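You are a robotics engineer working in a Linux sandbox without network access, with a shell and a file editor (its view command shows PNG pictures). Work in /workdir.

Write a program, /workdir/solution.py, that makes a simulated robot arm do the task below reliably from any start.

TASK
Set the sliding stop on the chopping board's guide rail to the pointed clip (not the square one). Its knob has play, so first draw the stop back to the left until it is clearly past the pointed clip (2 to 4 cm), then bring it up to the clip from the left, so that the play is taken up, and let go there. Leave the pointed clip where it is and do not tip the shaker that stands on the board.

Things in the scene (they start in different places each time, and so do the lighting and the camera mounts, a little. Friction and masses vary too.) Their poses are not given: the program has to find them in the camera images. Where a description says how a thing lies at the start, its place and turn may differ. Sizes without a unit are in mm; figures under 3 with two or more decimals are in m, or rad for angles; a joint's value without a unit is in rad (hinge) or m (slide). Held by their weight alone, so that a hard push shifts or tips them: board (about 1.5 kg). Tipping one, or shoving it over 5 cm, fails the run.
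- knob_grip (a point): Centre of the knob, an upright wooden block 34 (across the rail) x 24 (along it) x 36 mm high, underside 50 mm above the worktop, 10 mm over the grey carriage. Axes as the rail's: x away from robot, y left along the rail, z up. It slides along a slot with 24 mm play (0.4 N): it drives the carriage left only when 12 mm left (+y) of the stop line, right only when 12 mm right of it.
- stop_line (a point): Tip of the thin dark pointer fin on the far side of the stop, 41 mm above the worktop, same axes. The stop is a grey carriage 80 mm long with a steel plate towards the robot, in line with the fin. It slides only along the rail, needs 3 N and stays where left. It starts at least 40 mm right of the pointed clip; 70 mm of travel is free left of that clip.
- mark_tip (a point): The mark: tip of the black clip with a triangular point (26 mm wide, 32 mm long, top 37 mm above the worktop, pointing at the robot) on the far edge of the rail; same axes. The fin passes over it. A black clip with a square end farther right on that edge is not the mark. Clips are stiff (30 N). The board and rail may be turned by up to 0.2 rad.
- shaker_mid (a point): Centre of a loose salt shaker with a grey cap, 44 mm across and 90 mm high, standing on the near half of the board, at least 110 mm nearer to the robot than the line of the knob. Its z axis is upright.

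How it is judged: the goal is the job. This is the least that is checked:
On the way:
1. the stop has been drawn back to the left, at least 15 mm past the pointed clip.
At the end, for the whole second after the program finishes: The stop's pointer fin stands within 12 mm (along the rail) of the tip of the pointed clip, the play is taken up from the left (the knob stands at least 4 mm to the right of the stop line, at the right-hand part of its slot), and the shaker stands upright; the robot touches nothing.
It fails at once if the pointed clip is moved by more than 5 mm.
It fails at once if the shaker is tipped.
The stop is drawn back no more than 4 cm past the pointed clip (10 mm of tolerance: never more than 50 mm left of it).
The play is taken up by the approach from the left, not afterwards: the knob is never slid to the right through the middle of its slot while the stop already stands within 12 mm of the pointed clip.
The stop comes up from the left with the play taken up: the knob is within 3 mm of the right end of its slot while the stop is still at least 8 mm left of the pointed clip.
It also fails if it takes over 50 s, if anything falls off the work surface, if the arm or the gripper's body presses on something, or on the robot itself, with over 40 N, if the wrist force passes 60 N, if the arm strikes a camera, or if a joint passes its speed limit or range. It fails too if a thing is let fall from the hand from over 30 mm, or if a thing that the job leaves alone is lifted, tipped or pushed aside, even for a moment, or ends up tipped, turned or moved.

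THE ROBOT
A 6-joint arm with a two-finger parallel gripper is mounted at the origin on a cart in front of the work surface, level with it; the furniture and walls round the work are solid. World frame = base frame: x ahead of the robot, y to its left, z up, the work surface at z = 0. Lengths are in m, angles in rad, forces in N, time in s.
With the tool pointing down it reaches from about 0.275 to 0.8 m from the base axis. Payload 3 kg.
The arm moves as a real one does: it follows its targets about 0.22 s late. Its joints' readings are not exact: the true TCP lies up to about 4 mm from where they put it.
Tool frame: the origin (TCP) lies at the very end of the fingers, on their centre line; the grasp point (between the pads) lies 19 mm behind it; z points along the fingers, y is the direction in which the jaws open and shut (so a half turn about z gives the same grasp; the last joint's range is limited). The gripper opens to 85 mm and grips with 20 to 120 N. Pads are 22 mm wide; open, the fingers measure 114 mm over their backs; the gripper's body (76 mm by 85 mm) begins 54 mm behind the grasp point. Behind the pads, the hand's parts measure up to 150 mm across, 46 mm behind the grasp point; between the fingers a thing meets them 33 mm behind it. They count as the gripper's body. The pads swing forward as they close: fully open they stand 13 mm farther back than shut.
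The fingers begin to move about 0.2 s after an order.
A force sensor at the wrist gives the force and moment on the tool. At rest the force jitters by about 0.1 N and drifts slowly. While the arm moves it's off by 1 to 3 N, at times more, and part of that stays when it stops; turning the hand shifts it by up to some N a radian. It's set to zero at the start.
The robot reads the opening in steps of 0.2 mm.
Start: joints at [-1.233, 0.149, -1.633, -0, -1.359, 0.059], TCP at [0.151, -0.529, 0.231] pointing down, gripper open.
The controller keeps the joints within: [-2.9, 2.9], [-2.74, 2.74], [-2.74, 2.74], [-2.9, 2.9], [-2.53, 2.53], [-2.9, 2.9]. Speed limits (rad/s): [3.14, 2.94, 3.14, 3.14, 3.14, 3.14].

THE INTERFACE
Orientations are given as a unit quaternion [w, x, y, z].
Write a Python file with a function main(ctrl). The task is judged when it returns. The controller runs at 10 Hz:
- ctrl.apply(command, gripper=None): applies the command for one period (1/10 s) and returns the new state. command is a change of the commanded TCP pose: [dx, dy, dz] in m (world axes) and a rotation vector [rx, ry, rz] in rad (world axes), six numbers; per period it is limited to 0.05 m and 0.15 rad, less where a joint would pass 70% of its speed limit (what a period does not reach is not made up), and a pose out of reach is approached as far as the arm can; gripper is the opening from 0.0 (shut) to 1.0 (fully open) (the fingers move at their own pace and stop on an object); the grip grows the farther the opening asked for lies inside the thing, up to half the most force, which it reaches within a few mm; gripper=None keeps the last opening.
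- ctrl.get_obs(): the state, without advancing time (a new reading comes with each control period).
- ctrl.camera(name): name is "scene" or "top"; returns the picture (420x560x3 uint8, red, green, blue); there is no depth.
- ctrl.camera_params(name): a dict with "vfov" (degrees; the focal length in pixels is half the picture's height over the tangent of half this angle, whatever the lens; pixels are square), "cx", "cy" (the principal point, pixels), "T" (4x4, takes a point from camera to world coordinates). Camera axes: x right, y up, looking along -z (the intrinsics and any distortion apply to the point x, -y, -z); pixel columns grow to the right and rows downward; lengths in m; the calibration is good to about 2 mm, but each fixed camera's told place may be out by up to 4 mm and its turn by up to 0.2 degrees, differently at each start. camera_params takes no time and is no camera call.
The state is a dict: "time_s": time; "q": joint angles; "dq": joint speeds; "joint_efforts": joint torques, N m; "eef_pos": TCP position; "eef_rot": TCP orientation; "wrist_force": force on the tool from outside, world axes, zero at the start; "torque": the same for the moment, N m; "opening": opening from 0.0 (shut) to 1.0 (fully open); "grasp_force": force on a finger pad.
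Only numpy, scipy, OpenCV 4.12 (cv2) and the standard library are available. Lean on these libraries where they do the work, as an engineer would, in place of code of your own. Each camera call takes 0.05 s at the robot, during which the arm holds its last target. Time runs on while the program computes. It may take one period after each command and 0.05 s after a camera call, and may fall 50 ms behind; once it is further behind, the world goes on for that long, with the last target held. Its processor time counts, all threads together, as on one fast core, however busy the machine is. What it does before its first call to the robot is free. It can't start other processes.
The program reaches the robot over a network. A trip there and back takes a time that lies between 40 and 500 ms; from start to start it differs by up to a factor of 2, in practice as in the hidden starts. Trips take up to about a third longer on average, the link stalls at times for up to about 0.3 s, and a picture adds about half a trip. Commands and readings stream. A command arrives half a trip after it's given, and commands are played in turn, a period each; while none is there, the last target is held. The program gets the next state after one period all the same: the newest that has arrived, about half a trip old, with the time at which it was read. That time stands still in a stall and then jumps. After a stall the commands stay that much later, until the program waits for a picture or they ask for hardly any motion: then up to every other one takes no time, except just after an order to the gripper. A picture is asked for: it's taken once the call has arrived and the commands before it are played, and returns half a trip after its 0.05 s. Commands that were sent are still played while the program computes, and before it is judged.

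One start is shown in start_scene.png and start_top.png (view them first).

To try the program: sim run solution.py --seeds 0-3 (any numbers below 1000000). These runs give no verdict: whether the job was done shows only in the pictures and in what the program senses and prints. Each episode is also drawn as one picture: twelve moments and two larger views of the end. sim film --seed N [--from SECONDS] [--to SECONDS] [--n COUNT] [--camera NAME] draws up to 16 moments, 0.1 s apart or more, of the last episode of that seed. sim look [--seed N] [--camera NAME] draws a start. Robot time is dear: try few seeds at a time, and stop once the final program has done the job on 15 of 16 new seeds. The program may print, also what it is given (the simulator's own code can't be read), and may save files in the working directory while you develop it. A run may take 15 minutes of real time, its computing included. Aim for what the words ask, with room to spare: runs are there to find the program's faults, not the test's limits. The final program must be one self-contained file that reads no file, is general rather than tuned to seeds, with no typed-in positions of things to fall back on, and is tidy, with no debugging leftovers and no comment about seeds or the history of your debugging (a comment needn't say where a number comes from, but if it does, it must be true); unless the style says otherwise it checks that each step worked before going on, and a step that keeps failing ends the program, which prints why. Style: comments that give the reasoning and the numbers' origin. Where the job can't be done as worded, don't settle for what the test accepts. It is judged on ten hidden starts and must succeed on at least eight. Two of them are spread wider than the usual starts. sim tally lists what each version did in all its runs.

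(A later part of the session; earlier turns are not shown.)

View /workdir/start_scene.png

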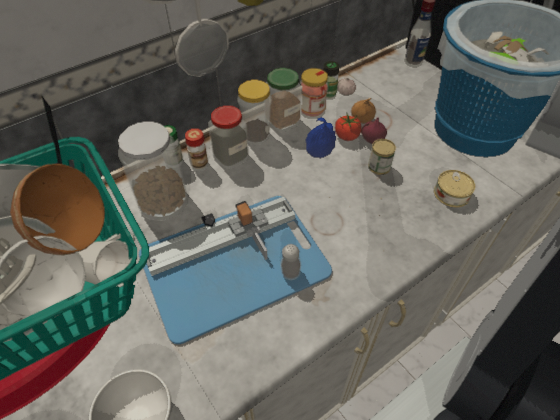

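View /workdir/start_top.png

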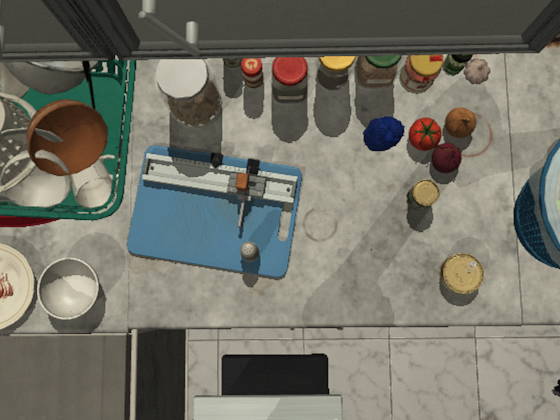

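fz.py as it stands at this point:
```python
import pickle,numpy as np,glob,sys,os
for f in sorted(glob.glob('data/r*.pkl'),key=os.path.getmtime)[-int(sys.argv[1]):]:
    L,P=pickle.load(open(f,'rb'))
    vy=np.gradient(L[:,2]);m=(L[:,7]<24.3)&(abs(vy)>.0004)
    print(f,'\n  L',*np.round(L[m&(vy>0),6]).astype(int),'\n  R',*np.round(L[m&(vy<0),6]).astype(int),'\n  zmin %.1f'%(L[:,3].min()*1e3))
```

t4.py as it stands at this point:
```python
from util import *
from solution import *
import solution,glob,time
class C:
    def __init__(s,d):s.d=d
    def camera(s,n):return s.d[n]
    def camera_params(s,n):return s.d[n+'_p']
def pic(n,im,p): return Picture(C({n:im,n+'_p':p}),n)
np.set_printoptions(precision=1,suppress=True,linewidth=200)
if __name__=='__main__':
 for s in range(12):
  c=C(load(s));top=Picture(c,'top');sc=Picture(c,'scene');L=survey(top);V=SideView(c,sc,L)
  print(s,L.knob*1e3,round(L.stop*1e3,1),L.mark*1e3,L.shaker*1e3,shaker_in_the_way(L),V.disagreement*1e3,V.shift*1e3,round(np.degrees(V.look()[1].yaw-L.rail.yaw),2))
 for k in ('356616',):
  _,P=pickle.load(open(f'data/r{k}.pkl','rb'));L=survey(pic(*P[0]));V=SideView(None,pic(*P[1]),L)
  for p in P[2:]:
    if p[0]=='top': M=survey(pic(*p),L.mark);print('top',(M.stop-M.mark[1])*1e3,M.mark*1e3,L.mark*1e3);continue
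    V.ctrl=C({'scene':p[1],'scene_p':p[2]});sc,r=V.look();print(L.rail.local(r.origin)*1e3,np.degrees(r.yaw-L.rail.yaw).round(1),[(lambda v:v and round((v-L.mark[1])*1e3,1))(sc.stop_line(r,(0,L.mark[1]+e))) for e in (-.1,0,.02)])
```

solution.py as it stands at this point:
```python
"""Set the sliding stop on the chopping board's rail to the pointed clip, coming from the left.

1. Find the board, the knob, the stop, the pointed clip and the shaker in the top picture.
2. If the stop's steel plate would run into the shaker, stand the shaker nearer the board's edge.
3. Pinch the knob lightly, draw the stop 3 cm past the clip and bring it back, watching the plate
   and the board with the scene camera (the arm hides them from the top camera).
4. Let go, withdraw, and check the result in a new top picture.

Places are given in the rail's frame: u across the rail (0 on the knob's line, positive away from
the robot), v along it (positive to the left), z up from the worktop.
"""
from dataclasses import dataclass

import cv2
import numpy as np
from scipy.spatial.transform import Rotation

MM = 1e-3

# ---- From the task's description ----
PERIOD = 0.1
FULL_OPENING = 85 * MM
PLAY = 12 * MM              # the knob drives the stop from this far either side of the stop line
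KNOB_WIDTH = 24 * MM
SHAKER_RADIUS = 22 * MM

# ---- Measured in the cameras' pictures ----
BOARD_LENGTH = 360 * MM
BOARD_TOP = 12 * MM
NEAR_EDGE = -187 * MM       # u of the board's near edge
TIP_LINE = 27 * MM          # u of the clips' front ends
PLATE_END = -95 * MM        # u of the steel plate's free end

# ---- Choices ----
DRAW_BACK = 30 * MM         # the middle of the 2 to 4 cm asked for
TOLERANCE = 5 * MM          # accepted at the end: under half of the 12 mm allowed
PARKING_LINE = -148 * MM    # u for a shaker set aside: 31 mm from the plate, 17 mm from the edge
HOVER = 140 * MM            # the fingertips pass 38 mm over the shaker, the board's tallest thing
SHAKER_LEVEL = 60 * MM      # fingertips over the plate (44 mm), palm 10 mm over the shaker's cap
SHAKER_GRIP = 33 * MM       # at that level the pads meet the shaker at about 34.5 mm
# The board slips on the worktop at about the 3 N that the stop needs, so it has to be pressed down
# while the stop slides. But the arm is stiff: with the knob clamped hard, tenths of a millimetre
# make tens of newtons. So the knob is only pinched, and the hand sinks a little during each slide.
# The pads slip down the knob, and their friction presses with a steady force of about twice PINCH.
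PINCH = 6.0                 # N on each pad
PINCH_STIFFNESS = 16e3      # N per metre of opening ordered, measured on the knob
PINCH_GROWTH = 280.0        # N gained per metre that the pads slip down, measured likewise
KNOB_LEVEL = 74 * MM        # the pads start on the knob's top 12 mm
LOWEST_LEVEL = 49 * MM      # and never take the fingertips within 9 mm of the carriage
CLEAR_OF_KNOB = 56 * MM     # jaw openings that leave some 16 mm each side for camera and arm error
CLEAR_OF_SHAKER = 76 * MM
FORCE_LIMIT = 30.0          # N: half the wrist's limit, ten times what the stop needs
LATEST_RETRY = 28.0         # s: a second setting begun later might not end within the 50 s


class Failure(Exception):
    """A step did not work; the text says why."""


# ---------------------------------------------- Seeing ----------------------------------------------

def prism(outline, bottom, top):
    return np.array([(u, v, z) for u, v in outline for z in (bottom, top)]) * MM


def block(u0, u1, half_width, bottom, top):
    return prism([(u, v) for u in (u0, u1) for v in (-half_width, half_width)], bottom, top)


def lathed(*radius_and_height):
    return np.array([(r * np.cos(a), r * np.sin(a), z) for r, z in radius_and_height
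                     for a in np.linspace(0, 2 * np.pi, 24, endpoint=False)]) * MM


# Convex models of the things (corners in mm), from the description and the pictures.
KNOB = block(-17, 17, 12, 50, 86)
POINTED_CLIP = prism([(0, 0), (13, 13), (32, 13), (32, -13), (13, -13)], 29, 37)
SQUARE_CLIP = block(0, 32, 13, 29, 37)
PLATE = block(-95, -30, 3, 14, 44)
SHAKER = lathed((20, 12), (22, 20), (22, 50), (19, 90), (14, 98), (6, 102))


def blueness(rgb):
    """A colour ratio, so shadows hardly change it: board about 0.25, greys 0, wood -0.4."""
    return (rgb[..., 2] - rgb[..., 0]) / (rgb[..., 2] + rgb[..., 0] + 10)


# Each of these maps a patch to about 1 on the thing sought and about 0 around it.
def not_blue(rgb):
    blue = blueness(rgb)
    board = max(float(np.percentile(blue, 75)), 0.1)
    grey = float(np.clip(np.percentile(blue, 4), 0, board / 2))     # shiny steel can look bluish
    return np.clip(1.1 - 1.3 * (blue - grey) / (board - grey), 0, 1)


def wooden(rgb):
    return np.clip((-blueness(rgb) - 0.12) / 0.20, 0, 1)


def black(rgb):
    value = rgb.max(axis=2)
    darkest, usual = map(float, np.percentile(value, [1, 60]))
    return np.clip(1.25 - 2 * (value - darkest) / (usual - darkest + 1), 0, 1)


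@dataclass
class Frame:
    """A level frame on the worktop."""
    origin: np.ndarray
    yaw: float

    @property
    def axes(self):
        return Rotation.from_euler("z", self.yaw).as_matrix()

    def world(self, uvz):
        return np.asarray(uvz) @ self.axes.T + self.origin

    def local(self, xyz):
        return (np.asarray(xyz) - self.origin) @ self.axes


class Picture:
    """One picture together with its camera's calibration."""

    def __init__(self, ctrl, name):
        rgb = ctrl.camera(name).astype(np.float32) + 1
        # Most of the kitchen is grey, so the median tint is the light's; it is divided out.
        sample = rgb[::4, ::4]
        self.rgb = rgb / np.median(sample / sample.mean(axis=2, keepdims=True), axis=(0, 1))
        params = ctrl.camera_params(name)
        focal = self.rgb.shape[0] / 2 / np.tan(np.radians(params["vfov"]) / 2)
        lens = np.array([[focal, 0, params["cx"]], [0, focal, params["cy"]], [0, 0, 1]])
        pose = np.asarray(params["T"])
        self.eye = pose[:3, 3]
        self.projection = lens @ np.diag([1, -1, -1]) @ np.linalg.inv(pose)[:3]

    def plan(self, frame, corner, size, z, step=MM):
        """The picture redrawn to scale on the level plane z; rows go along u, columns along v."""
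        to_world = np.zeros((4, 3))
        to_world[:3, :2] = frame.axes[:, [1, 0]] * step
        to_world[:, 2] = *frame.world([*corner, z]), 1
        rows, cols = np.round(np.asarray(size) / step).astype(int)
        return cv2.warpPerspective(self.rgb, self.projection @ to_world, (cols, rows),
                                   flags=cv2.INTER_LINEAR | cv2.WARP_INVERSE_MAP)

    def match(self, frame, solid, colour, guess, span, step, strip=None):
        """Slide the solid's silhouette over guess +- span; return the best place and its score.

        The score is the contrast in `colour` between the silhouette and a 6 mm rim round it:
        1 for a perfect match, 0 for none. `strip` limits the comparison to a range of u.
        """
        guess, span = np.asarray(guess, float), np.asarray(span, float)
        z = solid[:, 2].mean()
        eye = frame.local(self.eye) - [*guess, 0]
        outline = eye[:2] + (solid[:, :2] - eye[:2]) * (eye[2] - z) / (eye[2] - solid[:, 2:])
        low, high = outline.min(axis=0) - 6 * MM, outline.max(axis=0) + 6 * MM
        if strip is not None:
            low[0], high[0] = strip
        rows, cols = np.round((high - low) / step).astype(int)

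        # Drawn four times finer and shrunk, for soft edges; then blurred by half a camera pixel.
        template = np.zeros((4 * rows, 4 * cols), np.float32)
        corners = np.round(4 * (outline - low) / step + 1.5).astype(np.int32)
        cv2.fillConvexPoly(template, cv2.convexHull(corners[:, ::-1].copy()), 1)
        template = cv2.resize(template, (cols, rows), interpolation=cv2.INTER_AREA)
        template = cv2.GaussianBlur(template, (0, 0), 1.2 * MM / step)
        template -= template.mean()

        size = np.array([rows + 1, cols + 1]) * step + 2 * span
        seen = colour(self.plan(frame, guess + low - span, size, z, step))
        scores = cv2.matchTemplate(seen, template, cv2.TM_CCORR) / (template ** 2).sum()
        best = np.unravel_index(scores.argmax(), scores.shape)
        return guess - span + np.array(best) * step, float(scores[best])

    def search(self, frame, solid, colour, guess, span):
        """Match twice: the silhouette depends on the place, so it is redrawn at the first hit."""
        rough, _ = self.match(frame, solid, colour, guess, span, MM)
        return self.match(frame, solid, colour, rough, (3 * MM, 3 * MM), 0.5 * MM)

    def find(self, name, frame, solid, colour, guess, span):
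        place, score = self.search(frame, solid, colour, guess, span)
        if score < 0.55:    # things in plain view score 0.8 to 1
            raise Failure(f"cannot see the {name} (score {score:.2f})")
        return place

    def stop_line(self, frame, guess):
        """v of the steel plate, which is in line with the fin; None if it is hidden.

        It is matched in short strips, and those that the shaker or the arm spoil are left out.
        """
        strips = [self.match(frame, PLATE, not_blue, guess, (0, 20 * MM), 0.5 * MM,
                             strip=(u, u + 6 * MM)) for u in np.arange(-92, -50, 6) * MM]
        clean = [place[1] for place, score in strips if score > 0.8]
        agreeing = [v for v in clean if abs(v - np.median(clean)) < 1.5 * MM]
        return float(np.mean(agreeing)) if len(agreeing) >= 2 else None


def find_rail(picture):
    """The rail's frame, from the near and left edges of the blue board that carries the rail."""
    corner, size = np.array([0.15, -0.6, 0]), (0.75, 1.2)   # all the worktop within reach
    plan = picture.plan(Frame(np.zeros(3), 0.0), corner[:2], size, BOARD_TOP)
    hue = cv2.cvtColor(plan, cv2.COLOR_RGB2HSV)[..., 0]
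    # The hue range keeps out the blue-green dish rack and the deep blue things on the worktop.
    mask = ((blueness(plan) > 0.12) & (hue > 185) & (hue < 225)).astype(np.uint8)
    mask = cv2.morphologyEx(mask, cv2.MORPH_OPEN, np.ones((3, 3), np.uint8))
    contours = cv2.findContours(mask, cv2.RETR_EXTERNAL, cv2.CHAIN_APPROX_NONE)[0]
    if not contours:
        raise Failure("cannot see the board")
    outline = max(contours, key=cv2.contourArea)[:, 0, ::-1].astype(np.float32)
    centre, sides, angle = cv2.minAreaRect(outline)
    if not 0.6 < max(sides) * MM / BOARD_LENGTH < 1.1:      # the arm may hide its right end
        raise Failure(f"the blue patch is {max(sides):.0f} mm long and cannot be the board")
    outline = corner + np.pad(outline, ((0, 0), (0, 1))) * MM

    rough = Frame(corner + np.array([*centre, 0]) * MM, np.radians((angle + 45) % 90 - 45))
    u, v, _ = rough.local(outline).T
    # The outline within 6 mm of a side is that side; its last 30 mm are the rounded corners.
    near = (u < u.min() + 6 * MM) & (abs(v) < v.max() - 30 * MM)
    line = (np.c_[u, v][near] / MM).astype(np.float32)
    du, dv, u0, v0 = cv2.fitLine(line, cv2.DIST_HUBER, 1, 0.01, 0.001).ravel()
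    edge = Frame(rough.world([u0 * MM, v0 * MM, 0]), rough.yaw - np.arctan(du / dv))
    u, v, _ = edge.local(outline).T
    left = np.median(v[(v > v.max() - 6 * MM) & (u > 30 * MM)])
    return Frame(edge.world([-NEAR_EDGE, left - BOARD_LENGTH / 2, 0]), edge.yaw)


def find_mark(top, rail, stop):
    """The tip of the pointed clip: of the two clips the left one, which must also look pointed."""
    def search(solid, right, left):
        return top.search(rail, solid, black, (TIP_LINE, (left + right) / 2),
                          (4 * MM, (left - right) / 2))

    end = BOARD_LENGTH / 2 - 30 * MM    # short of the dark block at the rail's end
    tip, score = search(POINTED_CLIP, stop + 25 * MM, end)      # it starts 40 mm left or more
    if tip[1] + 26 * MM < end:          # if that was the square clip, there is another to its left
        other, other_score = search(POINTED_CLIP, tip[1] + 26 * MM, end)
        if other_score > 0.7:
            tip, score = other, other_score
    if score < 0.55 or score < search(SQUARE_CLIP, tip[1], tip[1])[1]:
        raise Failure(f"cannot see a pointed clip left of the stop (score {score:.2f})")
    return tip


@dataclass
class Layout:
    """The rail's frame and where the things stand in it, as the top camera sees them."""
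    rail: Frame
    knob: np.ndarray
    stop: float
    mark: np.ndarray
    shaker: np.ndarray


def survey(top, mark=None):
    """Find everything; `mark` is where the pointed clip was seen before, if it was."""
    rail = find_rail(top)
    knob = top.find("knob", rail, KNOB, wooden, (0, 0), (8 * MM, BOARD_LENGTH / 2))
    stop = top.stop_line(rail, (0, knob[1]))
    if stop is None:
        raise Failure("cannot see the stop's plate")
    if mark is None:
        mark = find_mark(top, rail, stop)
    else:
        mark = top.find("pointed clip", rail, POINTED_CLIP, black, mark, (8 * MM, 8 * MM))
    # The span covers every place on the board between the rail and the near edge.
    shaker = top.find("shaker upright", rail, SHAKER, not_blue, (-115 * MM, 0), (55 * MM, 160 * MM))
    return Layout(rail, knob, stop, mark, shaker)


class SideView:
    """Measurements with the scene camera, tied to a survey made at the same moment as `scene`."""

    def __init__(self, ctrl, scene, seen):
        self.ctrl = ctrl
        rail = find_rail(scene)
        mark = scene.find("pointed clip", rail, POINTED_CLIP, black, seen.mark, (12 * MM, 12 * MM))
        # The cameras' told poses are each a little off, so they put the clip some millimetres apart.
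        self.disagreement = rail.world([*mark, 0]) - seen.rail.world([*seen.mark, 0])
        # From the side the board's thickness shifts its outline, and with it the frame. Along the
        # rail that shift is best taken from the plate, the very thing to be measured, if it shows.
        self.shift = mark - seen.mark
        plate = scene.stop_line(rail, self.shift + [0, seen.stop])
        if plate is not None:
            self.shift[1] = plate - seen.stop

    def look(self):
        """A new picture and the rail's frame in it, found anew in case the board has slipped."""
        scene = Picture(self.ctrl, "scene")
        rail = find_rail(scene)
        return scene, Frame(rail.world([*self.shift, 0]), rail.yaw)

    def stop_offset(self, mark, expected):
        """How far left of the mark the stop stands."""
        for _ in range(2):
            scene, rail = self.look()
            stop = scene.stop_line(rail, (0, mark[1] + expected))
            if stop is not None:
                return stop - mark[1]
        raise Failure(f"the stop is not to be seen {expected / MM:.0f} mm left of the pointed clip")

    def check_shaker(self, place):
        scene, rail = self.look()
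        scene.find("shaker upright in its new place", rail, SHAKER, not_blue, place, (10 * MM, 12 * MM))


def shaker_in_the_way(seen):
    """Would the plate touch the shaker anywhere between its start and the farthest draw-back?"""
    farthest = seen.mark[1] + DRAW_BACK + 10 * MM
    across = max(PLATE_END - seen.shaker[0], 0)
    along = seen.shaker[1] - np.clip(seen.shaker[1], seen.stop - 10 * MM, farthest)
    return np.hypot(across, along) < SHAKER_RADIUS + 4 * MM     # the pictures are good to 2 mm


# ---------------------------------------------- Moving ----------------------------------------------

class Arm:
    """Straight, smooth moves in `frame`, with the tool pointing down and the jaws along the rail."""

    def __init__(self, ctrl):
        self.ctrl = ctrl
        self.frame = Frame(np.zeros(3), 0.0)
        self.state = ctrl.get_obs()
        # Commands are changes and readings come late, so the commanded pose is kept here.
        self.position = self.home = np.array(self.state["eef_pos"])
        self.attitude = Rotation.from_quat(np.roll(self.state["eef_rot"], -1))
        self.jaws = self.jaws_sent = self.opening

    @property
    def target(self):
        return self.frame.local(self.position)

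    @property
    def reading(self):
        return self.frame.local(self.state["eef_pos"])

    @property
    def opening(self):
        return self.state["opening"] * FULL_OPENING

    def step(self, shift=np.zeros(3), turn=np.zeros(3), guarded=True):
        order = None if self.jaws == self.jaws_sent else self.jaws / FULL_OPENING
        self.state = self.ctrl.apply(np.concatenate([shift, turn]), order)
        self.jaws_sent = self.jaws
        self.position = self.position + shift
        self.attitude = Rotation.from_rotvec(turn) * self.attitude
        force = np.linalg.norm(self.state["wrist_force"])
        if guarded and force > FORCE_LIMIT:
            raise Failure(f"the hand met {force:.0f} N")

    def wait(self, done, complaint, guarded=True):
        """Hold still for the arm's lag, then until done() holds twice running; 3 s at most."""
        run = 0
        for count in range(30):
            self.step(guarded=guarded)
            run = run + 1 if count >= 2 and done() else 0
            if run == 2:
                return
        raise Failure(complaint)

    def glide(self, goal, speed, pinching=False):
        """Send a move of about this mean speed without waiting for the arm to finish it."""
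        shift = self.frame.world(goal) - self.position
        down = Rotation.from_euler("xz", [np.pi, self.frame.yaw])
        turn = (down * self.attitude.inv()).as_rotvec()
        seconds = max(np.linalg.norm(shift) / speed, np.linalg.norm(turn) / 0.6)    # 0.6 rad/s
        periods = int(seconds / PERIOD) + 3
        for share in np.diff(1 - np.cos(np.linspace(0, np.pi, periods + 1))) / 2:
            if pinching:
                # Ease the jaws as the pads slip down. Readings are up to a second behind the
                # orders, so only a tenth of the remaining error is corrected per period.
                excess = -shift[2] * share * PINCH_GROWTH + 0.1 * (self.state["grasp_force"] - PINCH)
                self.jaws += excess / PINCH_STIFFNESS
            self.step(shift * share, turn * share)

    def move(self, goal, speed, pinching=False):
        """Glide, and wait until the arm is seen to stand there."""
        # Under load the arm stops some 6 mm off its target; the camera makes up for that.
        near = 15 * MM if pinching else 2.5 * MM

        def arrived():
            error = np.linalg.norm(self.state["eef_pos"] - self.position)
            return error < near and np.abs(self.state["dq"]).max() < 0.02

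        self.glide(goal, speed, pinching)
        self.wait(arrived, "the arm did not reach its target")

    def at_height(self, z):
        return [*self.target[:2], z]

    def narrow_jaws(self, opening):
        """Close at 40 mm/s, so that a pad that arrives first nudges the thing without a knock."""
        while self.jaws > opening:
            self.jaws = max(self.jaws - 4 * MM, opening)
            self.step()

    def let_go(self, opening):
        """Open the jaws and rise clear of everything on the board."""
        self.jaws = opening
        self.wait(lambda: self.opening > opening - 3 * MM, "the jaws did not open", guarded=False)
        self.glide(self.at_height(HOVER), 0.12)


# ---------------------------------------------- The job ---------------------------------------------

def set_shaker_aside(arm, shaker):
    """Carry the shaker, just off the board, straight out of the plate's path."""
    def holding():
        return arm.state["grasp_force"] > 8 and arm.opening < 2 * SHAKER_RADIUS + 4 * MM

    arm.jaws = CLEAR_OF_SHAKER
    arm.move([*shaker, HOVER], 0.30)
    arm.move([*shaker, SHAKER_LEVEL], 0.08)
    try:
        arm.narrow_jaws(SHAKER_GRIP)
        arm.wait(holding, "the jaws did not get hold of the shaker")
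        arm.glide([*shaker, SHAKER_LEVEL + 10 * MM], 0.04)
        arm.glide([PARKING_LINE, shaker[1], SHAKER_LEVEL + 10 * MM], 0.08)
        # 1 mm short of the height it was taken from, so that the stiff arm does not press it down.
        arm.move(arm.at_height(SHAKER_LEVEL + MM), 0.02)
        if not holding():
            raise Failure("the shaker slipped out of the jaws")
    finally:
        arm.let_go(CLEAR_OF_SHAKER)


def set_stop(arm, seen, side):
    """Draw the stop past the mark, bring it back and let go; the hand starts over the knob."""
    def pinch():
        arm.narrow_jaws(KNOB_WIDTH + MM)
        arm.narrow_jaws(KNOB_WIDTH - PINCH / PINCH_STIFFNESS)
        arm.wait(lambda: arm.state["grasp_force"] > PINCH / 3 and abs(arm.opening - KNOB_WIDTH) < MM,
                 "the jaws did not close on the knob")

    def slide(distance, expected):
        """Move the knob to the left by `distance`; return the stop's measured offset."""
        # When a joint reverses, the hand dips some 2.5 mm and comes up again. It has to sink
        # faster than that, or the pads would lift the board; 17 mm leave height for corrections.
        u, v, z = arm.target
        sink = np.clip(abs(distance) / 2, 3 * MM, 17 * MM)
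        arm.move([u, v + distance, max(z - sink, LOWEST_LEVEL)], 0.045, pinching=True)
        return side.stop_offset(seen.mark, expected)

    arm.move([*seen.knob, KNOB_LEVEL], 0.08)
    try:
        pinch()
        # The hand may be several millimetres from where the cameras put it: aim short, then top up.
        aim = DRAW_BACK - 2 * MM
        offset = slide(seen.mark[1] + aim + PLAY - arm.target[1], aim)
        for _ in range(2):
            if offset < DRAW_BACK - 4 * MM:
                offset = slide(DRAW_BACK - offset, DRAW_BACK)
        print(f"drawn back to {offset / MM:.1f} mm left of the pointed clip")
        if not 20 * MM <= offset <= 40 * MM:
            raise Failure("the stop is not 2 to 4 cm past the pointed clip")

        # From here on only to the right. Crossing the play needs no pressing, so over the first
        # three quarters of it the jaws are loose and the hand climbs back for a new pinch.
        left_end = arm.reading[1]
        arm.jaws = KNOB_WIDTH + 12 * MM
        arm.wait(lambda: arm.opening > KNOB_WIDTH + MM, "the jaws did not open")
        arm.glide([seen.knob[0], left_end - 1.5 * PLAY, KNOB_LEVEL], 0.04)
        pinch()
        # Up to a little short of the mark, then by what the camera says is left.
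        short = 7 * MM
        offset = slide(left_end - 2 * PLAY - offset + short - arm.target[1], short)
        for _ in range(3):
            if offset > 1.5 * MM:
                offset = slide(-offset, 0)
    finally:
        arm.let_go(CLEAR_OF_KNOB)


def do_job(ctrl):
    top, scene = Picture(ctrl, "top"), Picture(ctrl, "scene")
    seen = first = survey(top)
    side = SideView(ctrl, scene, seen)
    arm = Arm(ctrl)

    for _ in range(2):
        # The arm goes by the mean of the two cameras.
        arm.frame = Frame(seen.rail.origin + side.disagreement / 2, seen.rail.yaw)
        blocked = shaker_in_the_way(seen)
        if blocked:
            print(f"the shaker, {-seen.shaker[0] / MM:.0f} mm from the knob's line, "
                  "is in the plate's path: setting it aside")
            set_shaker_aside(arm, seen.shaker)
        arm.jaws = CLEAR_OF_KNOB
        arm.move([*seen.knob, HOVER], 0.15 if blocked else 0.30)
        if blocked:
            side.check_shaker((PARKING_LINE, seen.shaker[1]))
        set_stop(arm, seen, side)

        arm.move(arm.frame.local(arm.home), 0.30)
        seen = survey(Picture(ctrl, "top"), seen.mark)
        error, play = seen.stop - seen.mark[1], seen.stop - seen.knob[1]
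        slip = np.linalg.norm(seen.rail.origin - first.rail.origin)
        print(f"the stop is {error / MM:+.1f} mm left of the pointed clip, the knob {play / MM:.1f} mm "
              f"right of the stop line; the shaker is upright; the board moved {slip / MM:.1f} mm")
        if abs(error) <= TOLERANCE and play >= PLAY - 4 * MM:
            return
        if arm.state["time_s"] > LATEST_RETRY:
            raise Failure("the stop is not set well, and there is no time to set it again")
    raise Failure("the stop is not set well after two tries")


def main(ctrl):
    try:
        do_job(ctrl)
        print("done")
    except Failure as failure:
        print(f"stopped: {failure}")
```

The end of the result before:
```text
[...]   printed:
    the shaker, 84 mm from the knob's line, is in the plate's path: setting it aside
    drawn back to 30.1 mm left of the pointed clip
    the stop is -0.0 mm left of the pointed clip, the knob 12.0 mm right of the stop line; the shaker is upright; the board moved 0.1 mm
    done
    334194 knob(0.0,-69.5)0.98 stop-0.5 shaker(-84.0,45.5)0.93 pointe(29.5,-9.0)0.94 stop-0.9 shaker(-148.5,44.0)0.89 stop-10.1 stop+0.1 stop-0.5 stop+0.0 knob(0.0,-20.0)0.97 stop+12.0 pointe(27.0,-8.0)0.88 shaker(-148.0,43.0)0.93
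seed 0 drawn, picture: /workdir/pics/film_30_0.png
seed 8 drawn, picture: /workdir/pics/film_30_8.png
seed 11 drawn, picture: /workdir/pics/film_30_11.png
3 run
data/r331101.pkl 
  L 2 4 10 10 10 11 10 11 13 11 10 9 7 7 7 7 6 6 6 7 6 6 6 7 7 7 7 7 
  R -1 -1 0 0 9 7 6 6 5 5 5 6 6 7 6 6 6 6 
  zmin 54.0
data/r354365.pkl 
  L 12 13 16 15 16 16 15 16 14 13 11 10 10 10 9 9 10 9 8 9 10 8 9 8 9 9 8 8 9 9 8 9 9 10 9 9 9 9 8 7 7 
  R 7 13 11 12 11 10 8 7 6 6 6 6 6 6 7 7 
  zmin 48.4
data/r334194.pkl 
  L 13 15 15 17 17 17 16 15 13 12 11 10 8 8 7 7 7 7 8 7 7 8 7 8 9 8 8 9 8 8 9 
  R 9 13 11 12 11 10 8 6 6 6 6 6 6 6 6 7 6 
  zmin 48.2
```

```bash
cd /workdir; python3 - <<'E'
from t4 import *
np.set_printoptions(precision=1,suppress=True,linewidth=200,threshold=100000)
L,P=pickle.load(open(f'data/r331101.pkl','rb'))
print((L*[1,1e3,1e3,1e3,1,1,1,1,1])[(L[:,0]>7.5)&(L[:,0]<17.5)])
r0=find_rail(pic(*P[1]))
for p in P[2:-1]: r=find_rail(pic(*p));print(r0.local(r.origin)*1e3,np.degrees(r.yaw-r0.yaw))
E
```

```text
[[  7.6 574.3  23.7  69.9   0.5  -3.   11.3  23.8   6.8]
 [  7.7 573.7  29.5  69.    0.4  -2.9   9.6  23.8   6. ]
 [  7.8 573.1  35.5  68.2   1.   -2.7   9.2  23.8   5.2]
 [  7.9 572.4  41.5  67.1   1.4  -3.1   7.2  23.8   4.5]
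 [  8.  571.6  47.6  65.7   1.5  -2.7   7.4  23.8   4. ]
 [  8.1 570.9  53.4  64.5   1.   -2.5   6.9  23.8   3.7]
 [  8.2 570.2  59.1  63.4   1.2  -3.8   6.6  23.8   3.5]
 [  8.3 569.5  64.4  62.4   2.   -3.    6.4  23.8   3.5]
 [  8.4 568.9  69.4  61.5   1.7  -3.    5.9  23.8   3.5]
 [  8.5 568.3  73.8  60.6   1.   -2.7   5.7  23.8   3.6]
 [  8.6 567.9  77.4  60.    1.3  -2.9   6.5  23.8   3.6]
 [  8.7 567.5  80.9  59.4   1.6  -2.8   6.3  23.8   3.7]
 [  8.8 567.2  83.4  58.9   1.3  -2.4   6.5  23.8   3.7]
 [  8.9 567.   85.2  58.6   1.7  -2.3   6.1  23.8   3.7]
 [  9.  566.9  86.3  58.4   1.6  -2.9   6.5  23.8   3.7]
 [  9.1 566.8  86.8  58.3   1.5  -3.    6.5  23.8   3.7]
 [  9.2 566.8  87.   58.3   1.4  -2.9   7.   23.8   3.8]
 [  9.6 566.8  87.1  58.3   1.5  -2.9   6.9  23.8   3.8]
 [  9.7 566.8  87.2  58.3   1.   -3.1   7.1  23.8   3.9]
 [  9.8 566.7  87.9  58.3   0.4  -3.2   7.4  23.8   3.9]
 [  9.9 566.7  89.2  57.4   1.1  -3.1   7.1  23.8   4.1]
 [ 10.  566.6  90.6  56.5   0.9  -3.    6.9  23.8   4.1]
 [ 10.1 566.5  91.7  56.    0.6  -2.8   7.1  23.8   4.1]
 [ 10.2 566.5  92.2  55.7   0.8  -3.    7.1  23.8   4.1]
 [ 10.3 566.5  92.4  55.7   0.7  -2.9   7.6  23.8   4.2]
 [ 10.6 566.5  92.5  55.6   0.7  -3.    7.9  23.8   4.2]
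 [ 10.7 566.5  92.5  55.7   0.6  -2.8   7.8  23.8   4.2]
 [ 10.8 566.   92.4  55.2   0.9  -0.1   0.1  30.9   0. ]
 [ 10.9 565.1  92.3  54.2   0.7   0.   -0.3  36.    0. ]
 [ 11.  565.   92.3  54.    1.    0.    0.   36.    0. ]
 [ 11.1 565.   92.3  54.    0.8   0.1   0.1  36.    0. ]
 [ 11.2 565.   92.2  54.    0.9  -0.    0.1  36.    0. ]
 [ 11.3 565.   92.2  54.    0.9   0.    0.   36.    0. ]
 [ 11.4 564.6  92.2  54.    1.    0.3  -0.6  36.    0. ]
 [ 11.5 563.2  89.6  56.3   1.1   0.3  -0.4  36.    0. ]
 [ 11.6 563.3  85.4  60.3   1.1   0.8   0.1  36.    0.3]
 [ 11.7 564.   81.4  64.7   0.4   0.1  -0.7  36.    0.2]
 [ 11.8 565.7  78.3  69.    0.8   0.1   0.2  36.    0.2]
 [ 11.9 566.8  76.1  71.9   0.8   0.4  -0.1  36.    0.2]
 [ 12.  567.2  74.9  73.3   0.9   0.8  -0.5  36.    0.2]
 [ 12.1 567.4  74.4  73.9   0.6   0.7  -0.7  32.1   0.2]
 [ 12.2 567.5  74.2  74.2   0.3   0.5  -0.1  28.2   0.2]
 [ 12.3 567.5  74.2  74.3   0.5   0.6   0.1  25.2   0.2]
 [ 12.4 567.5  74.2  74.4   0.2   0.3   0.1  23.8   5.5]
 [ 12.5 567.5  74.2  74.4   0.1   0.3  -0.4  23.8   5.7]
 [ 12.6 567.6  74.2  74.4   0.1   0.3  -0.4  23.8   5.7]
 [ 12.7 567.5  74.2  74.4   0.1   0.3  -0.3  23.8   5.7]
 [ 12.8 567.6  74.2  74.5   0.    0.2  -0.3  23.8   5.7]
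 [ 12.9 567.6  73.5  74.4   0.1   0.6  -0.6  23.8   5.6]
 [ 13.  567.8  71.9  74.4  -0.4   0.7  -0.6  23.8   5.7]
 [ 13.1 568.2  69.1  74.4  -0.2   0.8  -0.3  23.8   5.7]
 [ 13.2 569.3  66.   74.4  -1.8   3.    0.1  23.8   5.1]
 [ 13.3 571.5  62.3  73.7  -2.2   4.2   8.5  23.8   5.5]
 [ 13.4 572.7  58.1  71.8  -1.7   3.4   7.1  23.8   4.6]
 [ 13.5 573.7  54.2  70.   -0.6   2.8   6.2  23.8   3.9]
 [ 13.6 574.4  50.8  68.5   0.1   3.5   5.6  23.8   3.1]
 [ 13.7 575.   48.3  67.4  -0.1   3.6   4.6  23.8   2.9]
 [ 13.8 575.3  46.9  66.3   0.7   3.6   5.5  23.8   2.9]
 [ 13.9 574.8  46.2  64.7   2.3   3.6   5.1  23.8   3.1]
 [ 14.  573.8  45.9  63.3   3.3   3.8   4.9  23.8   3.3]
 [ 14.3 572.3  45.6  61.4   3.1   3.6   5.6  23.8   3.6]
 [ 14.4 572.3  45.4  61.4   3.4   3.4   5.6  23.8   3.7]
 [ 14.5 572.5  44.8  61.4   2.4   3.8   6.4  23.8   3.8]
 [ 14.6 572.6  42.9  60.4   1.    3.5   6.8  23.8   4.1]
 [ 14.7 572.9  40.5  59.2   0.6   3.4   6.4  23.8   3.9]
 [ 14.8 572.9  39.9  58.9   0.9   3.4   6.4  23.8   3.9]
 [ 14.9 572.8  36.7  56.8   1.3   3.3   5.8  23.8   3.5]
 [ 15.  572.9  36.   56.5   1.    3.2   6.2  23.8   3.5]
 [ 15.1 572.9  35.7  56.4   0.8   3.4   6.   23.8   3.6]
 [ 15.4 572.9  35.6  56.4   0.7   3.4   6.8  23.8   3.7]
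 [ 15.5 572.9  35.6  56.4   0.5   3.4   7.1  23.8   3.7]
 [ 15.6 572.6  35.3  56.    0.8   0.7   0.1  30.9   0. ]
 [ 15.7 571.8  35.1  55.1   0.9   0.    0.1  45.7   0. ]
 [ 15.8 571.7  35.   54.9   0.9   0.3  -0.   55.9   0. ]
 [ 15.9 571.9  35.1  54.9   1.1   0.3  -0.   56.1   0. ]
 [ 16.  572.1  35.1  54.9   0.8   0.3  -0.1  56.1   0. ]
 [ 16.1 572.1  35.1  54.9   0.9   0.4  -0.   56.1   0. ]
 [ 16.2 572.1  35.1  54.9   0.9   0.4   0.   56.1   0. ]
 [ 16.3 569.8  34.8  56.    0.6   0.2  -1.   56.1   0. ]
 [ 16.4 567.2  34.5  62.8   0.1   0.1  -1.5  56.1   0. ]
 [ 16.5 569.1  34.7  75.8   0.    1.1  -0.5  56.1   0. ]
 [ 16.6 571.1  35.   90.5   0.5   0.3   0.3  56.1   0. ]
 [ 16.7 571.9  35.1 104.2   0.6   1.3   0.3  56.1   0. ]
 [ 16.8 572.2  35.1 116.4   1.    0.2   0.9  56.1   0. ]
 [ 16.9 572.3  35.1 126.6   0.9   0.5   0.2  56.1   0. ]
 [ 17.  572.4  35.1 133.8   1.    0.1   0.6  56.1   0. ]
 [ 17.1 572.   35.1 137.7   1.1   0.9   0.7  56.1   0. ]
 [ 17.2 571.7  34.3 140.8   0.3   0.9   0.2  56.1   0. ]
 [ 17.3 570.5  29.8 144.4   1.3   0.4   0.5  56.1   0. ]
 [ 17.4 562.9  20.7 144.9   2.3   1.3   1.1  56.1   0. ]]
[ 0.1 -0.2  0. ] 0.03733535971457658
[ 0.1 -0.2  0. ] 0.021421005608233644
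[ 2.  -3.3  0. ] -0.5316577325609837
[ 2.  -3.3  0. ] -0.5354734556586346
```

```bash
cd /workdir; python3 - <<'E'
s=open('solution.py').read()
def rep(a,b):
    global s
    assert s.count(a)==1,a
    s=s.replace(a,b)
rep('''PINCH_GROWTH = 280.0        # N gained per metre that the pads slip down, measured likewise
''','')
rep("KNOB_LEVEL = 74 * MM        # the pads start on the knob's top 12 mm","KNOB_LEVEL = 75 * MM        # the pads start on the knob's top 11 mm")
a=s.index("                # Ease the jaws");b=s.index("            self.step(shift * share")
s=s[:a]+'''                # The pinch tightens as the pads slip down. Readings are up to a second behind
                # the orders, so only a tenth of the error is corrected per period.
                self.jaws += 0.1 * (self.state["grasp_force"] - PINCH) / PINCH_STIFFNESS
'''+s[b:]
rep('''close on the knob")
''','''close on the knob")
        # The hand only starts to sink once told to go some 2 mm: press before any sliding.
        arm.glide(arm.at_height(KNOB_LEVEL - 4 * MM), 0.012, pinching=True)
''')
rep("17 mm leave","15 mm leave");rep("abs(distance) / 2, 3 * MM, 17 * MM","0.4 * abs(distance), 3 * MM, 15 * MM")
open('solution.py','w').write(s)
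E
cat solution.py hook.py > dev.py; sim run dev.py --seeds 8,100-104; python3 fz.py 6
```

```text
seed 8: ran (22.82 s, 0.71 s of it while the program computed)
  peaks (forces smoothed over 0.04 s; joint_speed as a share of its limit): {'wrist_N': 17.1, 'joint_speed': 0.3}
  printed:
    drawn back to 30.2 mm left of the pointed clip
    the stop is -0.1 mm left of the pointed clip, the knob 12.0 mm right of the stop line; the shaker is upright; the board moved 1.4 mm
    done
    331101 knob(0.0,-59.0)0.99 stop-4.9 shaker(-124.5,22.0)0.88 pointe(30.0,-6.4)0.94 stop-1.2 stop-3.7 stop+0.2 stop+0.3 stop-0.2 knob(-0.5,-17.0)0.97 stop+12.0 pointe(27.0,-4.9)0.96 shaker(-125.0,22.0)0.88
seed 100: ran (21.97 s, 0.57 s of it while the program computed)
  peaks (forces smoothed over 0.04 s; joint_speed as a share of its limit): {'wrist_N': 21.15, 'joint_speed': 0.28}
  printed:
    drawn back to 30.1 mm left of the pointed clip
    the stop is +0.0 mm left of the pointed clip, the knob 11.5 mm right of the stop line; the shaker is upright; the board moved 0.0 mm
    done
    324564 knob(2.0,-59.5)0.64 stop-4.5 shaker(-139.0,17.0)0.87 pointe(31.5,-10.5)0.90 stop-0.9 stop-8.2 stop+0.1 stop+0.6 stop+0.0 knob(2.0,-20.5)0.60 stop+11.5 pointe(27.5,-9.0)0.86 shaker(-139.0,17.0)0.86
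seed 101: ran (23.29 s, 0.58 s of it while the program computed)
  peaks (forces smoothed over 0.04 s; joint_speed as a share of its limit): {'wrist_N': 23.91, 'joint_speed': 0.31}
  printed:
    drawn back to 30.0 mm left of the pointed clip
    the stop is -0.2 mm left of the pointed clip, the knob 12.3 mm right of the stop line; the shaker is upright; the board moved 1.3 mm
    done
    337267 knob(0.0,-44.5)0.97 stop-5.5 shaker(-136.5,127.5)0.85 pointe(30.0,14.5)0.89 stop-0.1 stop-2.1 stop-0.0 stop+1.1 stop-0.4 knob(-0.5,4.5)0.95 stop+12.3 pointe(27.0,17.0)0.91 shaker(-137.0,127.5)0.85
seed 102: ran (20.89 s, 0.57 s of it while the program computed)
  peaks (forces smoothed over 0.04 s; joint_speed as a share of its limit): {'wrist_N': 18.16, 'joint_speed': 0.29}
  printed:
    drawn back to 26.1 mm left of the pointed clip
    the stop is -0.0 mm left of the pointed clip, the knob 12.0 mm right of the stop line; the shaker is upright; the board moved 0.9 mm
    done
    361393 knob(1.0,-64.0)0.92 stop-10.0 shaker(-140.5,91.0)0.88 pointe(29.5,-6.0)0.91 stop-0.4 stop-1.9 stop+0.6 stop-0.0 knob(1.0,-18.0)0.91 stop+12.0 pointe(27.5,-6.0)0.93 shaker(-141.0,91.0)0.87
seed 103: ran (22.37 s, 0.29 s of it while the program computed)
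  peaks (forces smoothed over 0.04 s; joint_speed as a share of its limit): {'wrist_N': 21.0, 'joint_speed': 0.3}
  printed:
    drawn back to 27.2 mm left of the pointed clip
    the stop is -0.0 mm left of the pointed clip, the knob 12.0 mm right of the stop line; the shaker is upright; the board moved 1.1 mm
    done
    342521 knob(-0.5,-80.0)0.96 stop-3.0 shaker(-140.5,-113.5)0.90 pointe(29.0,29.0)0.89 stop-0.9 stop-0.8 stop+0.2 stop+0.1 knob(-0.5,19.0)0.97 stop+12.0 pointe(27.0,31.0)0.91 shaker(-140.5,-113.5)0.90
seed 104: ran (23.9 s, 0.99 s of it while the program computed)
  peaks (forces smoothed over 0.04 s; joint_speed as a share of its limit): {'wrist_N': 21.17, 'joint_speed': 0.3}
  printed:
    drawn back to 29.2 mm left of the pointed clip
    the stop is -0.6 mm left of the pointed clip, the knob 11.9 mm right of the stop line; the shaker is upright; the board moved 0.0 mm
    done
    331769 knob(0.0,-65.5)0.97 stop-9.5 shaker(-77.5,110.5)0.88 pointe(30.0,12.5)0.94 stop-0.1 stop-4.4 stop-0.8 stop+0.6 stop-0.3 knob(-0.5,2.0)0.95 stop+11.9 pointe(27.0,14.5)0.91 shaker(-77.5,111.0)0.88
seed 8 drawn, picture: /workdir/pics/film_36_8.png
seed 100 drawn, picture: /workdir/pics/film_36_100.png
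seed 101 drawn, picture: /workdir/pics/film_36_101.png
seed 102 drawn, picture: /workdir/pics/film_36_102.png
seed 103 drawn, picture: /workdir/pics/film_36_103.png
seed 104 drawn, picture: /workdir/pics/film_36_104.png
6 run
data/r324564.pkl 
  L 13 12 14 15 15 16 17 16 17 19 19 17 15 14 12 11 10 11 11 11 12 12 12 13 12 13 13 13 13 14 
  R 11 12 13 14 15 17 17 18 18 19 20 19 17 16 15 15 
  zmin 49.2
data/r361393.pkl 
  L 12 15 14 14 14 14 14 14 15 16 16 16 16 15 13 12 12 12 11 12 11 12 12 11 
  R 2 10 11 10 11 14 15 15 15 16 16 17 17 17 17 16 16 
  zmin 53.2
data/r331101.pkl 
  L 13 11 11 12 11 13 13 13 14 13 14 15 13 12 12 12 12 10 11 10 10 11 11 11 11 11 11 11 11 
  R 10 10 12 12 13 13 14 15 15 16 16 16 16 14 13 13 
  zmin 52.8
data/r337267.pkl 
  L 12 14 15 15 16 17 16 17 18 19 19 20 18 17 15 13 10 8 7 8 8 8 9 8 8 8 8 9 10 
  R 2 14 15 16 17 19 20 21 21 21 25 20 18 15 15 
  zmin 49.9
data/r342521.pkl 
  L 12 11 12 13 14 15 16 17 17 16 15 13 13 12 12 11 10 11 12 12 11 12 10 11 11 11 11 11 11 11 11 11 10 10 11 
  R 10 11 12 14 15 16 17 18 18 18 21 19 17 15 12 12 
  zmin 51.4
data/r331769.pkl 
  L 12 15 15 15 16 15 16 18 19 17 17 14 12 11 10 10 11 11 11 12 11 12 12 13 13 13 13 13 13 12 12 12 12 
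  R 11 12 13 14 15 17 17 18 19 19 18 15 14 12 13 
  zmin 50.3
```

```bash
cd /workdir; python3 - <<'E'
s=open('solution.py').read()
def rep(a,b):
    global s
    assert s.count(a)==1,a
    s=s.replace(a,b)
rep('''    return np.clip((-blueness(rgb) - 0.12) / 0.20, 0, 1)
''','''    warmth = -blueness(rgb)
    wood = max(float(np.percentile(warmth, 99)), 0.15)
    return np.clip(2.2 * warmth / wood - 0.5, 0, 1)
''')
rep("FORCE_LIMIT = 30.0          # N: half the wrist's limit, ten times what the stop needs",
    "FORCE_LIMIT = 38.0          # N: the job takes up to 25 N, the wrist's limit is 60 N\nSLIP_LIMIT = 35 * MM        # of the board, which must not be shoved by 50 mm")
rep('''        mark = scene.find("pointed clip", rail, POINTED_CLIP, black, seen.mark, (12 * MM, 12 * MM))
''','''        from_above = seen.rail.world([*seen.mark, 0])
        mark = scene.find("pointed clip", rail, POINTED_CLIP, black, rail.local(from_above)[:2],
                          (16 * MM, 16 * MM))
''')
rep("rail.world([*mark, 0]) - seen.rail.world([*seen.mark, 0])","rail.world([*mark, 0]) - from_above")
a=s.index("    def stop_offset");b=s.index("    def check_shaker")
s=s[:a]+'''    def stop_offset(self, seen, by_arm):
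        """How far left of the mark the stop stands; `by_arm` is its v as the arm reckons it."""
        scene, rail = self.look()
        slip = seen.rail.local(rail.origin - self.disagreement)
        if np.linalg.norm(slip) > SLIP_LIMIT:
            raise Failure("the board slips along with the stop")
        reckoned = by_arm - slip[1]
        stop = scene.stop_line(rail, (0, reckoned))
        if stop is None:
            # The shaker can stand in the line of sight. The reckoning is good to a few
            # millimetres, and the top camera has the last word anyway.
            print("the plate is hidden from the scene camera: going by the arm's own position")
            stop = reckoned
        return stop - seen.mark[1]

'''+s[b:]
rep("def slide(distance, expected):","def slide(distance):")
rep('''        return side.stop_offset(seen.mark, expected)
''','''        if not pinched():
            raise Failure("the knob slipped out of the jaws")
        return side.stop_offset(seen, arm.reading[1] - np.sign(distance) * PLAY)
''')
rep('''    def pinch():
''','''    def pinched():
        return arm.state["grasp_force"] > PINCH / 4 and abs(arm.opening - KNOB_WIDTH) < MM

    def pinch():
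''')
rep('''arm.wait(lambda: arm.state["grasp_force"] > PINCH / 3 and abs(arm.opening - KNOB_WIDTH) < MM,
                 "the jaws''','''arm.wait(pinched, "the jaws''')
rep('''        aim = DRAW_BACK - 2 * MM
        offset = slide(seen.mark[1] + aim + PLAY - arm.target[1], aim)''','''        offset = slide(seen.mark[1] + DRAW_BACK - 2 * MM + PLAY - arm.target[1])''')
rep("slide(DRAW_BACK - offset, DRAW_BACK)","slide(DRAW_BACK - offset)")
rep('''        # Up to a little short of the mark, then by what the camera says is left.
        short = 7 * MM
        offset = slide(left_end - 2 * PLAY - offset + short - arm.target[1], short)''','''        # Up to 7 mm short of the mark, more than the arm's error, then by what is seen to be left.
        offset = slide(left_end - 2 * PLAY - offset + 7 * MM - arm.target[1])''')
rep("slide(-offset, 0)","slide(-offset)")
open('solution.py','w').write(s)
E
cat > t5.py <<'E'
from t4 import *
import glob
rng=np.random.default_rng(0)
sets=[]
for s in range(12): d=load(s);sets.append((s,('top',d['top'],d['top_p']),('scene',d['scene'],d['scene_p'])))
for k in ('324564','361393','337267','342521','331769'): P=pickle.load(open(f'data/r{k}.pkl','rb'))[1];sets.append((k,P[0],P[1]))
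def vary(p,g,t,h,sh):
    im=p[1]*g*np.array(t)
    if sh:
        m=np.ones(im.shape[:2],np.float32)
        for _ in range(5): cv2.ellipse(m,(int(rng.integers(140,330)),int(rng.integers(150,280))),(15,45),rng.uniform(0,180),0,360,.5,-1)
        im=im*cv2.GaussianBlur(m,(0,0),.8)[...,None]
    return (p[0],(im+h+rng.normal(0,2,im.shape)).clip(0,255).astype(np.uint8),p[2])
for name,a,b in sets:
    L0=survey(pic(*a));out=[]
    for v in ((.55,(1,1,1),0,0),(1.35,(1,1,1),0,0),(1,(1.12,1,.82),0,0),(1,(.87,1,1.14),0,0),(.7,(1,1,1),25,0),(1,(1,1,1),0,1),(1,(1,1,1),0,1)):
        try:
            L=survey(pic(*vary(a,*v)));V=SideView(None,pic(*vary(b,*v)),L)
            w=lambda L:np.array([L.rail.world([*p,0]) for p in (L.knob,L.mark,L.shaker,(0,L.stop))])
            out.append('%.1f/%.0f'%(abs(w(L)-w(L0)).max()*1e3,np.linalg.norm(V.disagreement)*1e3))
        except Failure as e: out.append(str(e))
    print(name,'knob %.2f'%pic(*a).search(L0.rail,KNOB,wooden,L0.knob,(.003,.003))[1],round(L0.knob[0]*1e3,1),out)
# the supplied start picture (heavy shadow by the clip), with a borrowed calibration
L=survey(pic('top',cv2.imread('start_top.png')[...,::-1],load(3)['top_p']));print(L.knob*1e3,L.stop*1e3,L.mark*1e3,L.shaker*1e3)
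E
python3 t5.py
```

```text
0 knob 0.99 -0.5 ['0.3/8', '0.4/8', '0.5/8', '0.0/8', '0.4/8', '0.5/6', '0.6/9']
1 knob 1.00 -0.5 ['0.1/5', '0.0/5', '0.0/5', '0.0/5', '0.3/5', '0.1/6', '0.2/5']
2 knob 0.99 0.0 ['0.4/9', '0.0/10', '0.0/10', '0.0/10', '0.4/9', '0.5/9', '0.5/9']
3 knob 0.98 -0.5 ['0.4/4', '0.0/4', '0.4/4', '0.0/4', '0.5/4', '0.4/5', '0.5/5']
4 knob 0.97 -1.0 ['0.4/4', '0.1/4', '0.1/4', '0.1/4', '0.5/4', '0.6/3', '0.1/4']
5 knob 0.97 -1.0 ['0.6/5', '0.5/5', '0.5/5', '0.5/5', '0.8/6', '1.0/6', '0.5/5']
6 knob 0.88 2.0 ['0.4/4', '0.0/4', '0.4/4', '0.1/4', '1.0/4', '0.5/4', '0.1/4']
7 knob 0.99 -0.5 ['0.3/5', '0.1/5', '0.5/5', '0.4/5', '0.6/5', '0.5/5', '0.5/5']
8 knob 1.01 0.0 ['0.6/6', '0.1/6', '0.4/6', '0.1/6', '0.5/6', 'cannot see the pointed clip (score 0.46)', '0.6/6']
9 knob 0.94 0.0 ['0.5/7', '0.5/7', '0.4/7', '0.5/7', '0.4/7', '0.1/7', '0.2/7']
10 knob 0.97 0.0 ['0.1/1', '0.1/1', '0.1/1', '0.1/1', '0.6/1', '0.5/1', '0.3/1']
11 knob 1.00 0.0 ['0.1/2', '0.5/2', '0.5/3', '0.0/2', '0.4/3', '1.0/2', '0.5/2']
324564 knob 0.87 2.0 ['0.4/5', '0.5/5', '0.5/6', '0.4/5', '0.4/5', '0.6/5', '0.5/5']
361393 knob 0.99 1.0 ['0.6/7', '0.0/7', '0.0/7', '0.5/7', '0.9/7', '0.1/7', '2.0/5']
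337267 knob 0.99 -0.5 ['0.6/4', '0.2/4', '0.0/4', '0.5/4', '0.8/4', '0.1/4', '0.1/4']
342521 knob 0.97 -0.5 ['0.4/11', '0.0/11', '0.5/11', '0.1/11', '0.3/11', '0.5/11', '0.5/11']
331769 knob 1.00 0.0 ['0.1/3', '0.0/3', '0.0/3', '0.0/3', '0.6/4', '0.0/3', '0.5/3']
[ -0.5 -51. ] -57.85714285714285 [27.  17.1] [-142.5  -89. ]
```

```bash
cd /workdir; python3 - <<'E'
s=open('solution.py').read()
def rep(a,b):
    global s
    assert s.count(a)==1,a
    s=s.replace(a,b)
rep('''        mark = scene.find("pointed clip", rail, POINTED_CLIP, black, rail.local(from_above)[:2],
                          (16 * MM, 16 * MM))
''','''        mark, score = scene.search(rail, POINTED_CLIP, black, rail.local(from_above)[:2],
                                   (16 * MM, 16 * MM))
        if score < GOOD_SCORE:      # in deep shadow: the board's outline alone is good to 5 mm
            mark = seen.mark
''')
rep("if score < 0.55:    # things in plain view score 0.8 to 1","if score < GOOD_SCORE:")
rep("score < 0.55 or","score < GOOD_SCORE or")
rep("LATEST_RETRY = 28.0 ","GOOD_SCORE = 0.55           # of a silhouette match; things in plain view score 0.8 to 1\nLATEST_RETRY = 27.0 ")
open('solution.py','w').write(s)
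E
python3 t5.py | grep -c cannot; cat solution.py > dev.py; cat >> dev.py <<'E'
_s=Picture.stop_line
Picture.stop_line=lambda s,f,g: None if s.eye[2]<1 else _s(s,f,g)
E
sim run dev.py --seeds 1,9
```

```text
0
seed 1: ran (32.42 s, 0.25 s of it while the program computed)
  peaks (forces smoothed over 0.04 s; joint_speed as a share of its limit): {'wrist_N': 21.13, 'joint_speed': 0.34}
  printed:
    the shaker, 108 mm from the knob's line, is in the plate's path: setting it aside
    the plate is hidden from the scene camera: going by the arm's own position
    the plate is hidden from the scene camera: going by the arm's own position
    drawn back to 29.9 mm left of the pointed clip
    the plate is hidden from the scene camera: going by the arm's own position
    the plate is hidden from the scene camera: going by the arm's own position
    the stop is +0.2 mm left of the pointed clip, the knob 12.4 mm right of the stop line; the shaker is upright; the board moved 1.0 mm
    done
seed 9: ran (22.55 s, 0.19 s of it while the program computed)
  peaks (forces smoothed over 0.04 s; joint_speed as a share of its limit): {'wrist_N': 21.08, 'joint_speed': 0.28}
  printed:
    the plate is hidden from the scene camera: going by the arm's own position
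    drawn back to 27.1 mm left of the pointed clip
    the plate is hidden from the scene camera: going by the arm's own position
    the plate is hidden from the scene camera: going by the arm's own position
    the stop is -1.1 mm left of the pointed clip, the knob 11.5 mm right of the stop line; the shaker is upright; the board moved 0.9 mm
    done
seed 1 drawn, picture: /workdir/pics/film_38_1.png
seed 9 drawn, picture: /workdir/pics/film_38_9.png
2 run
```

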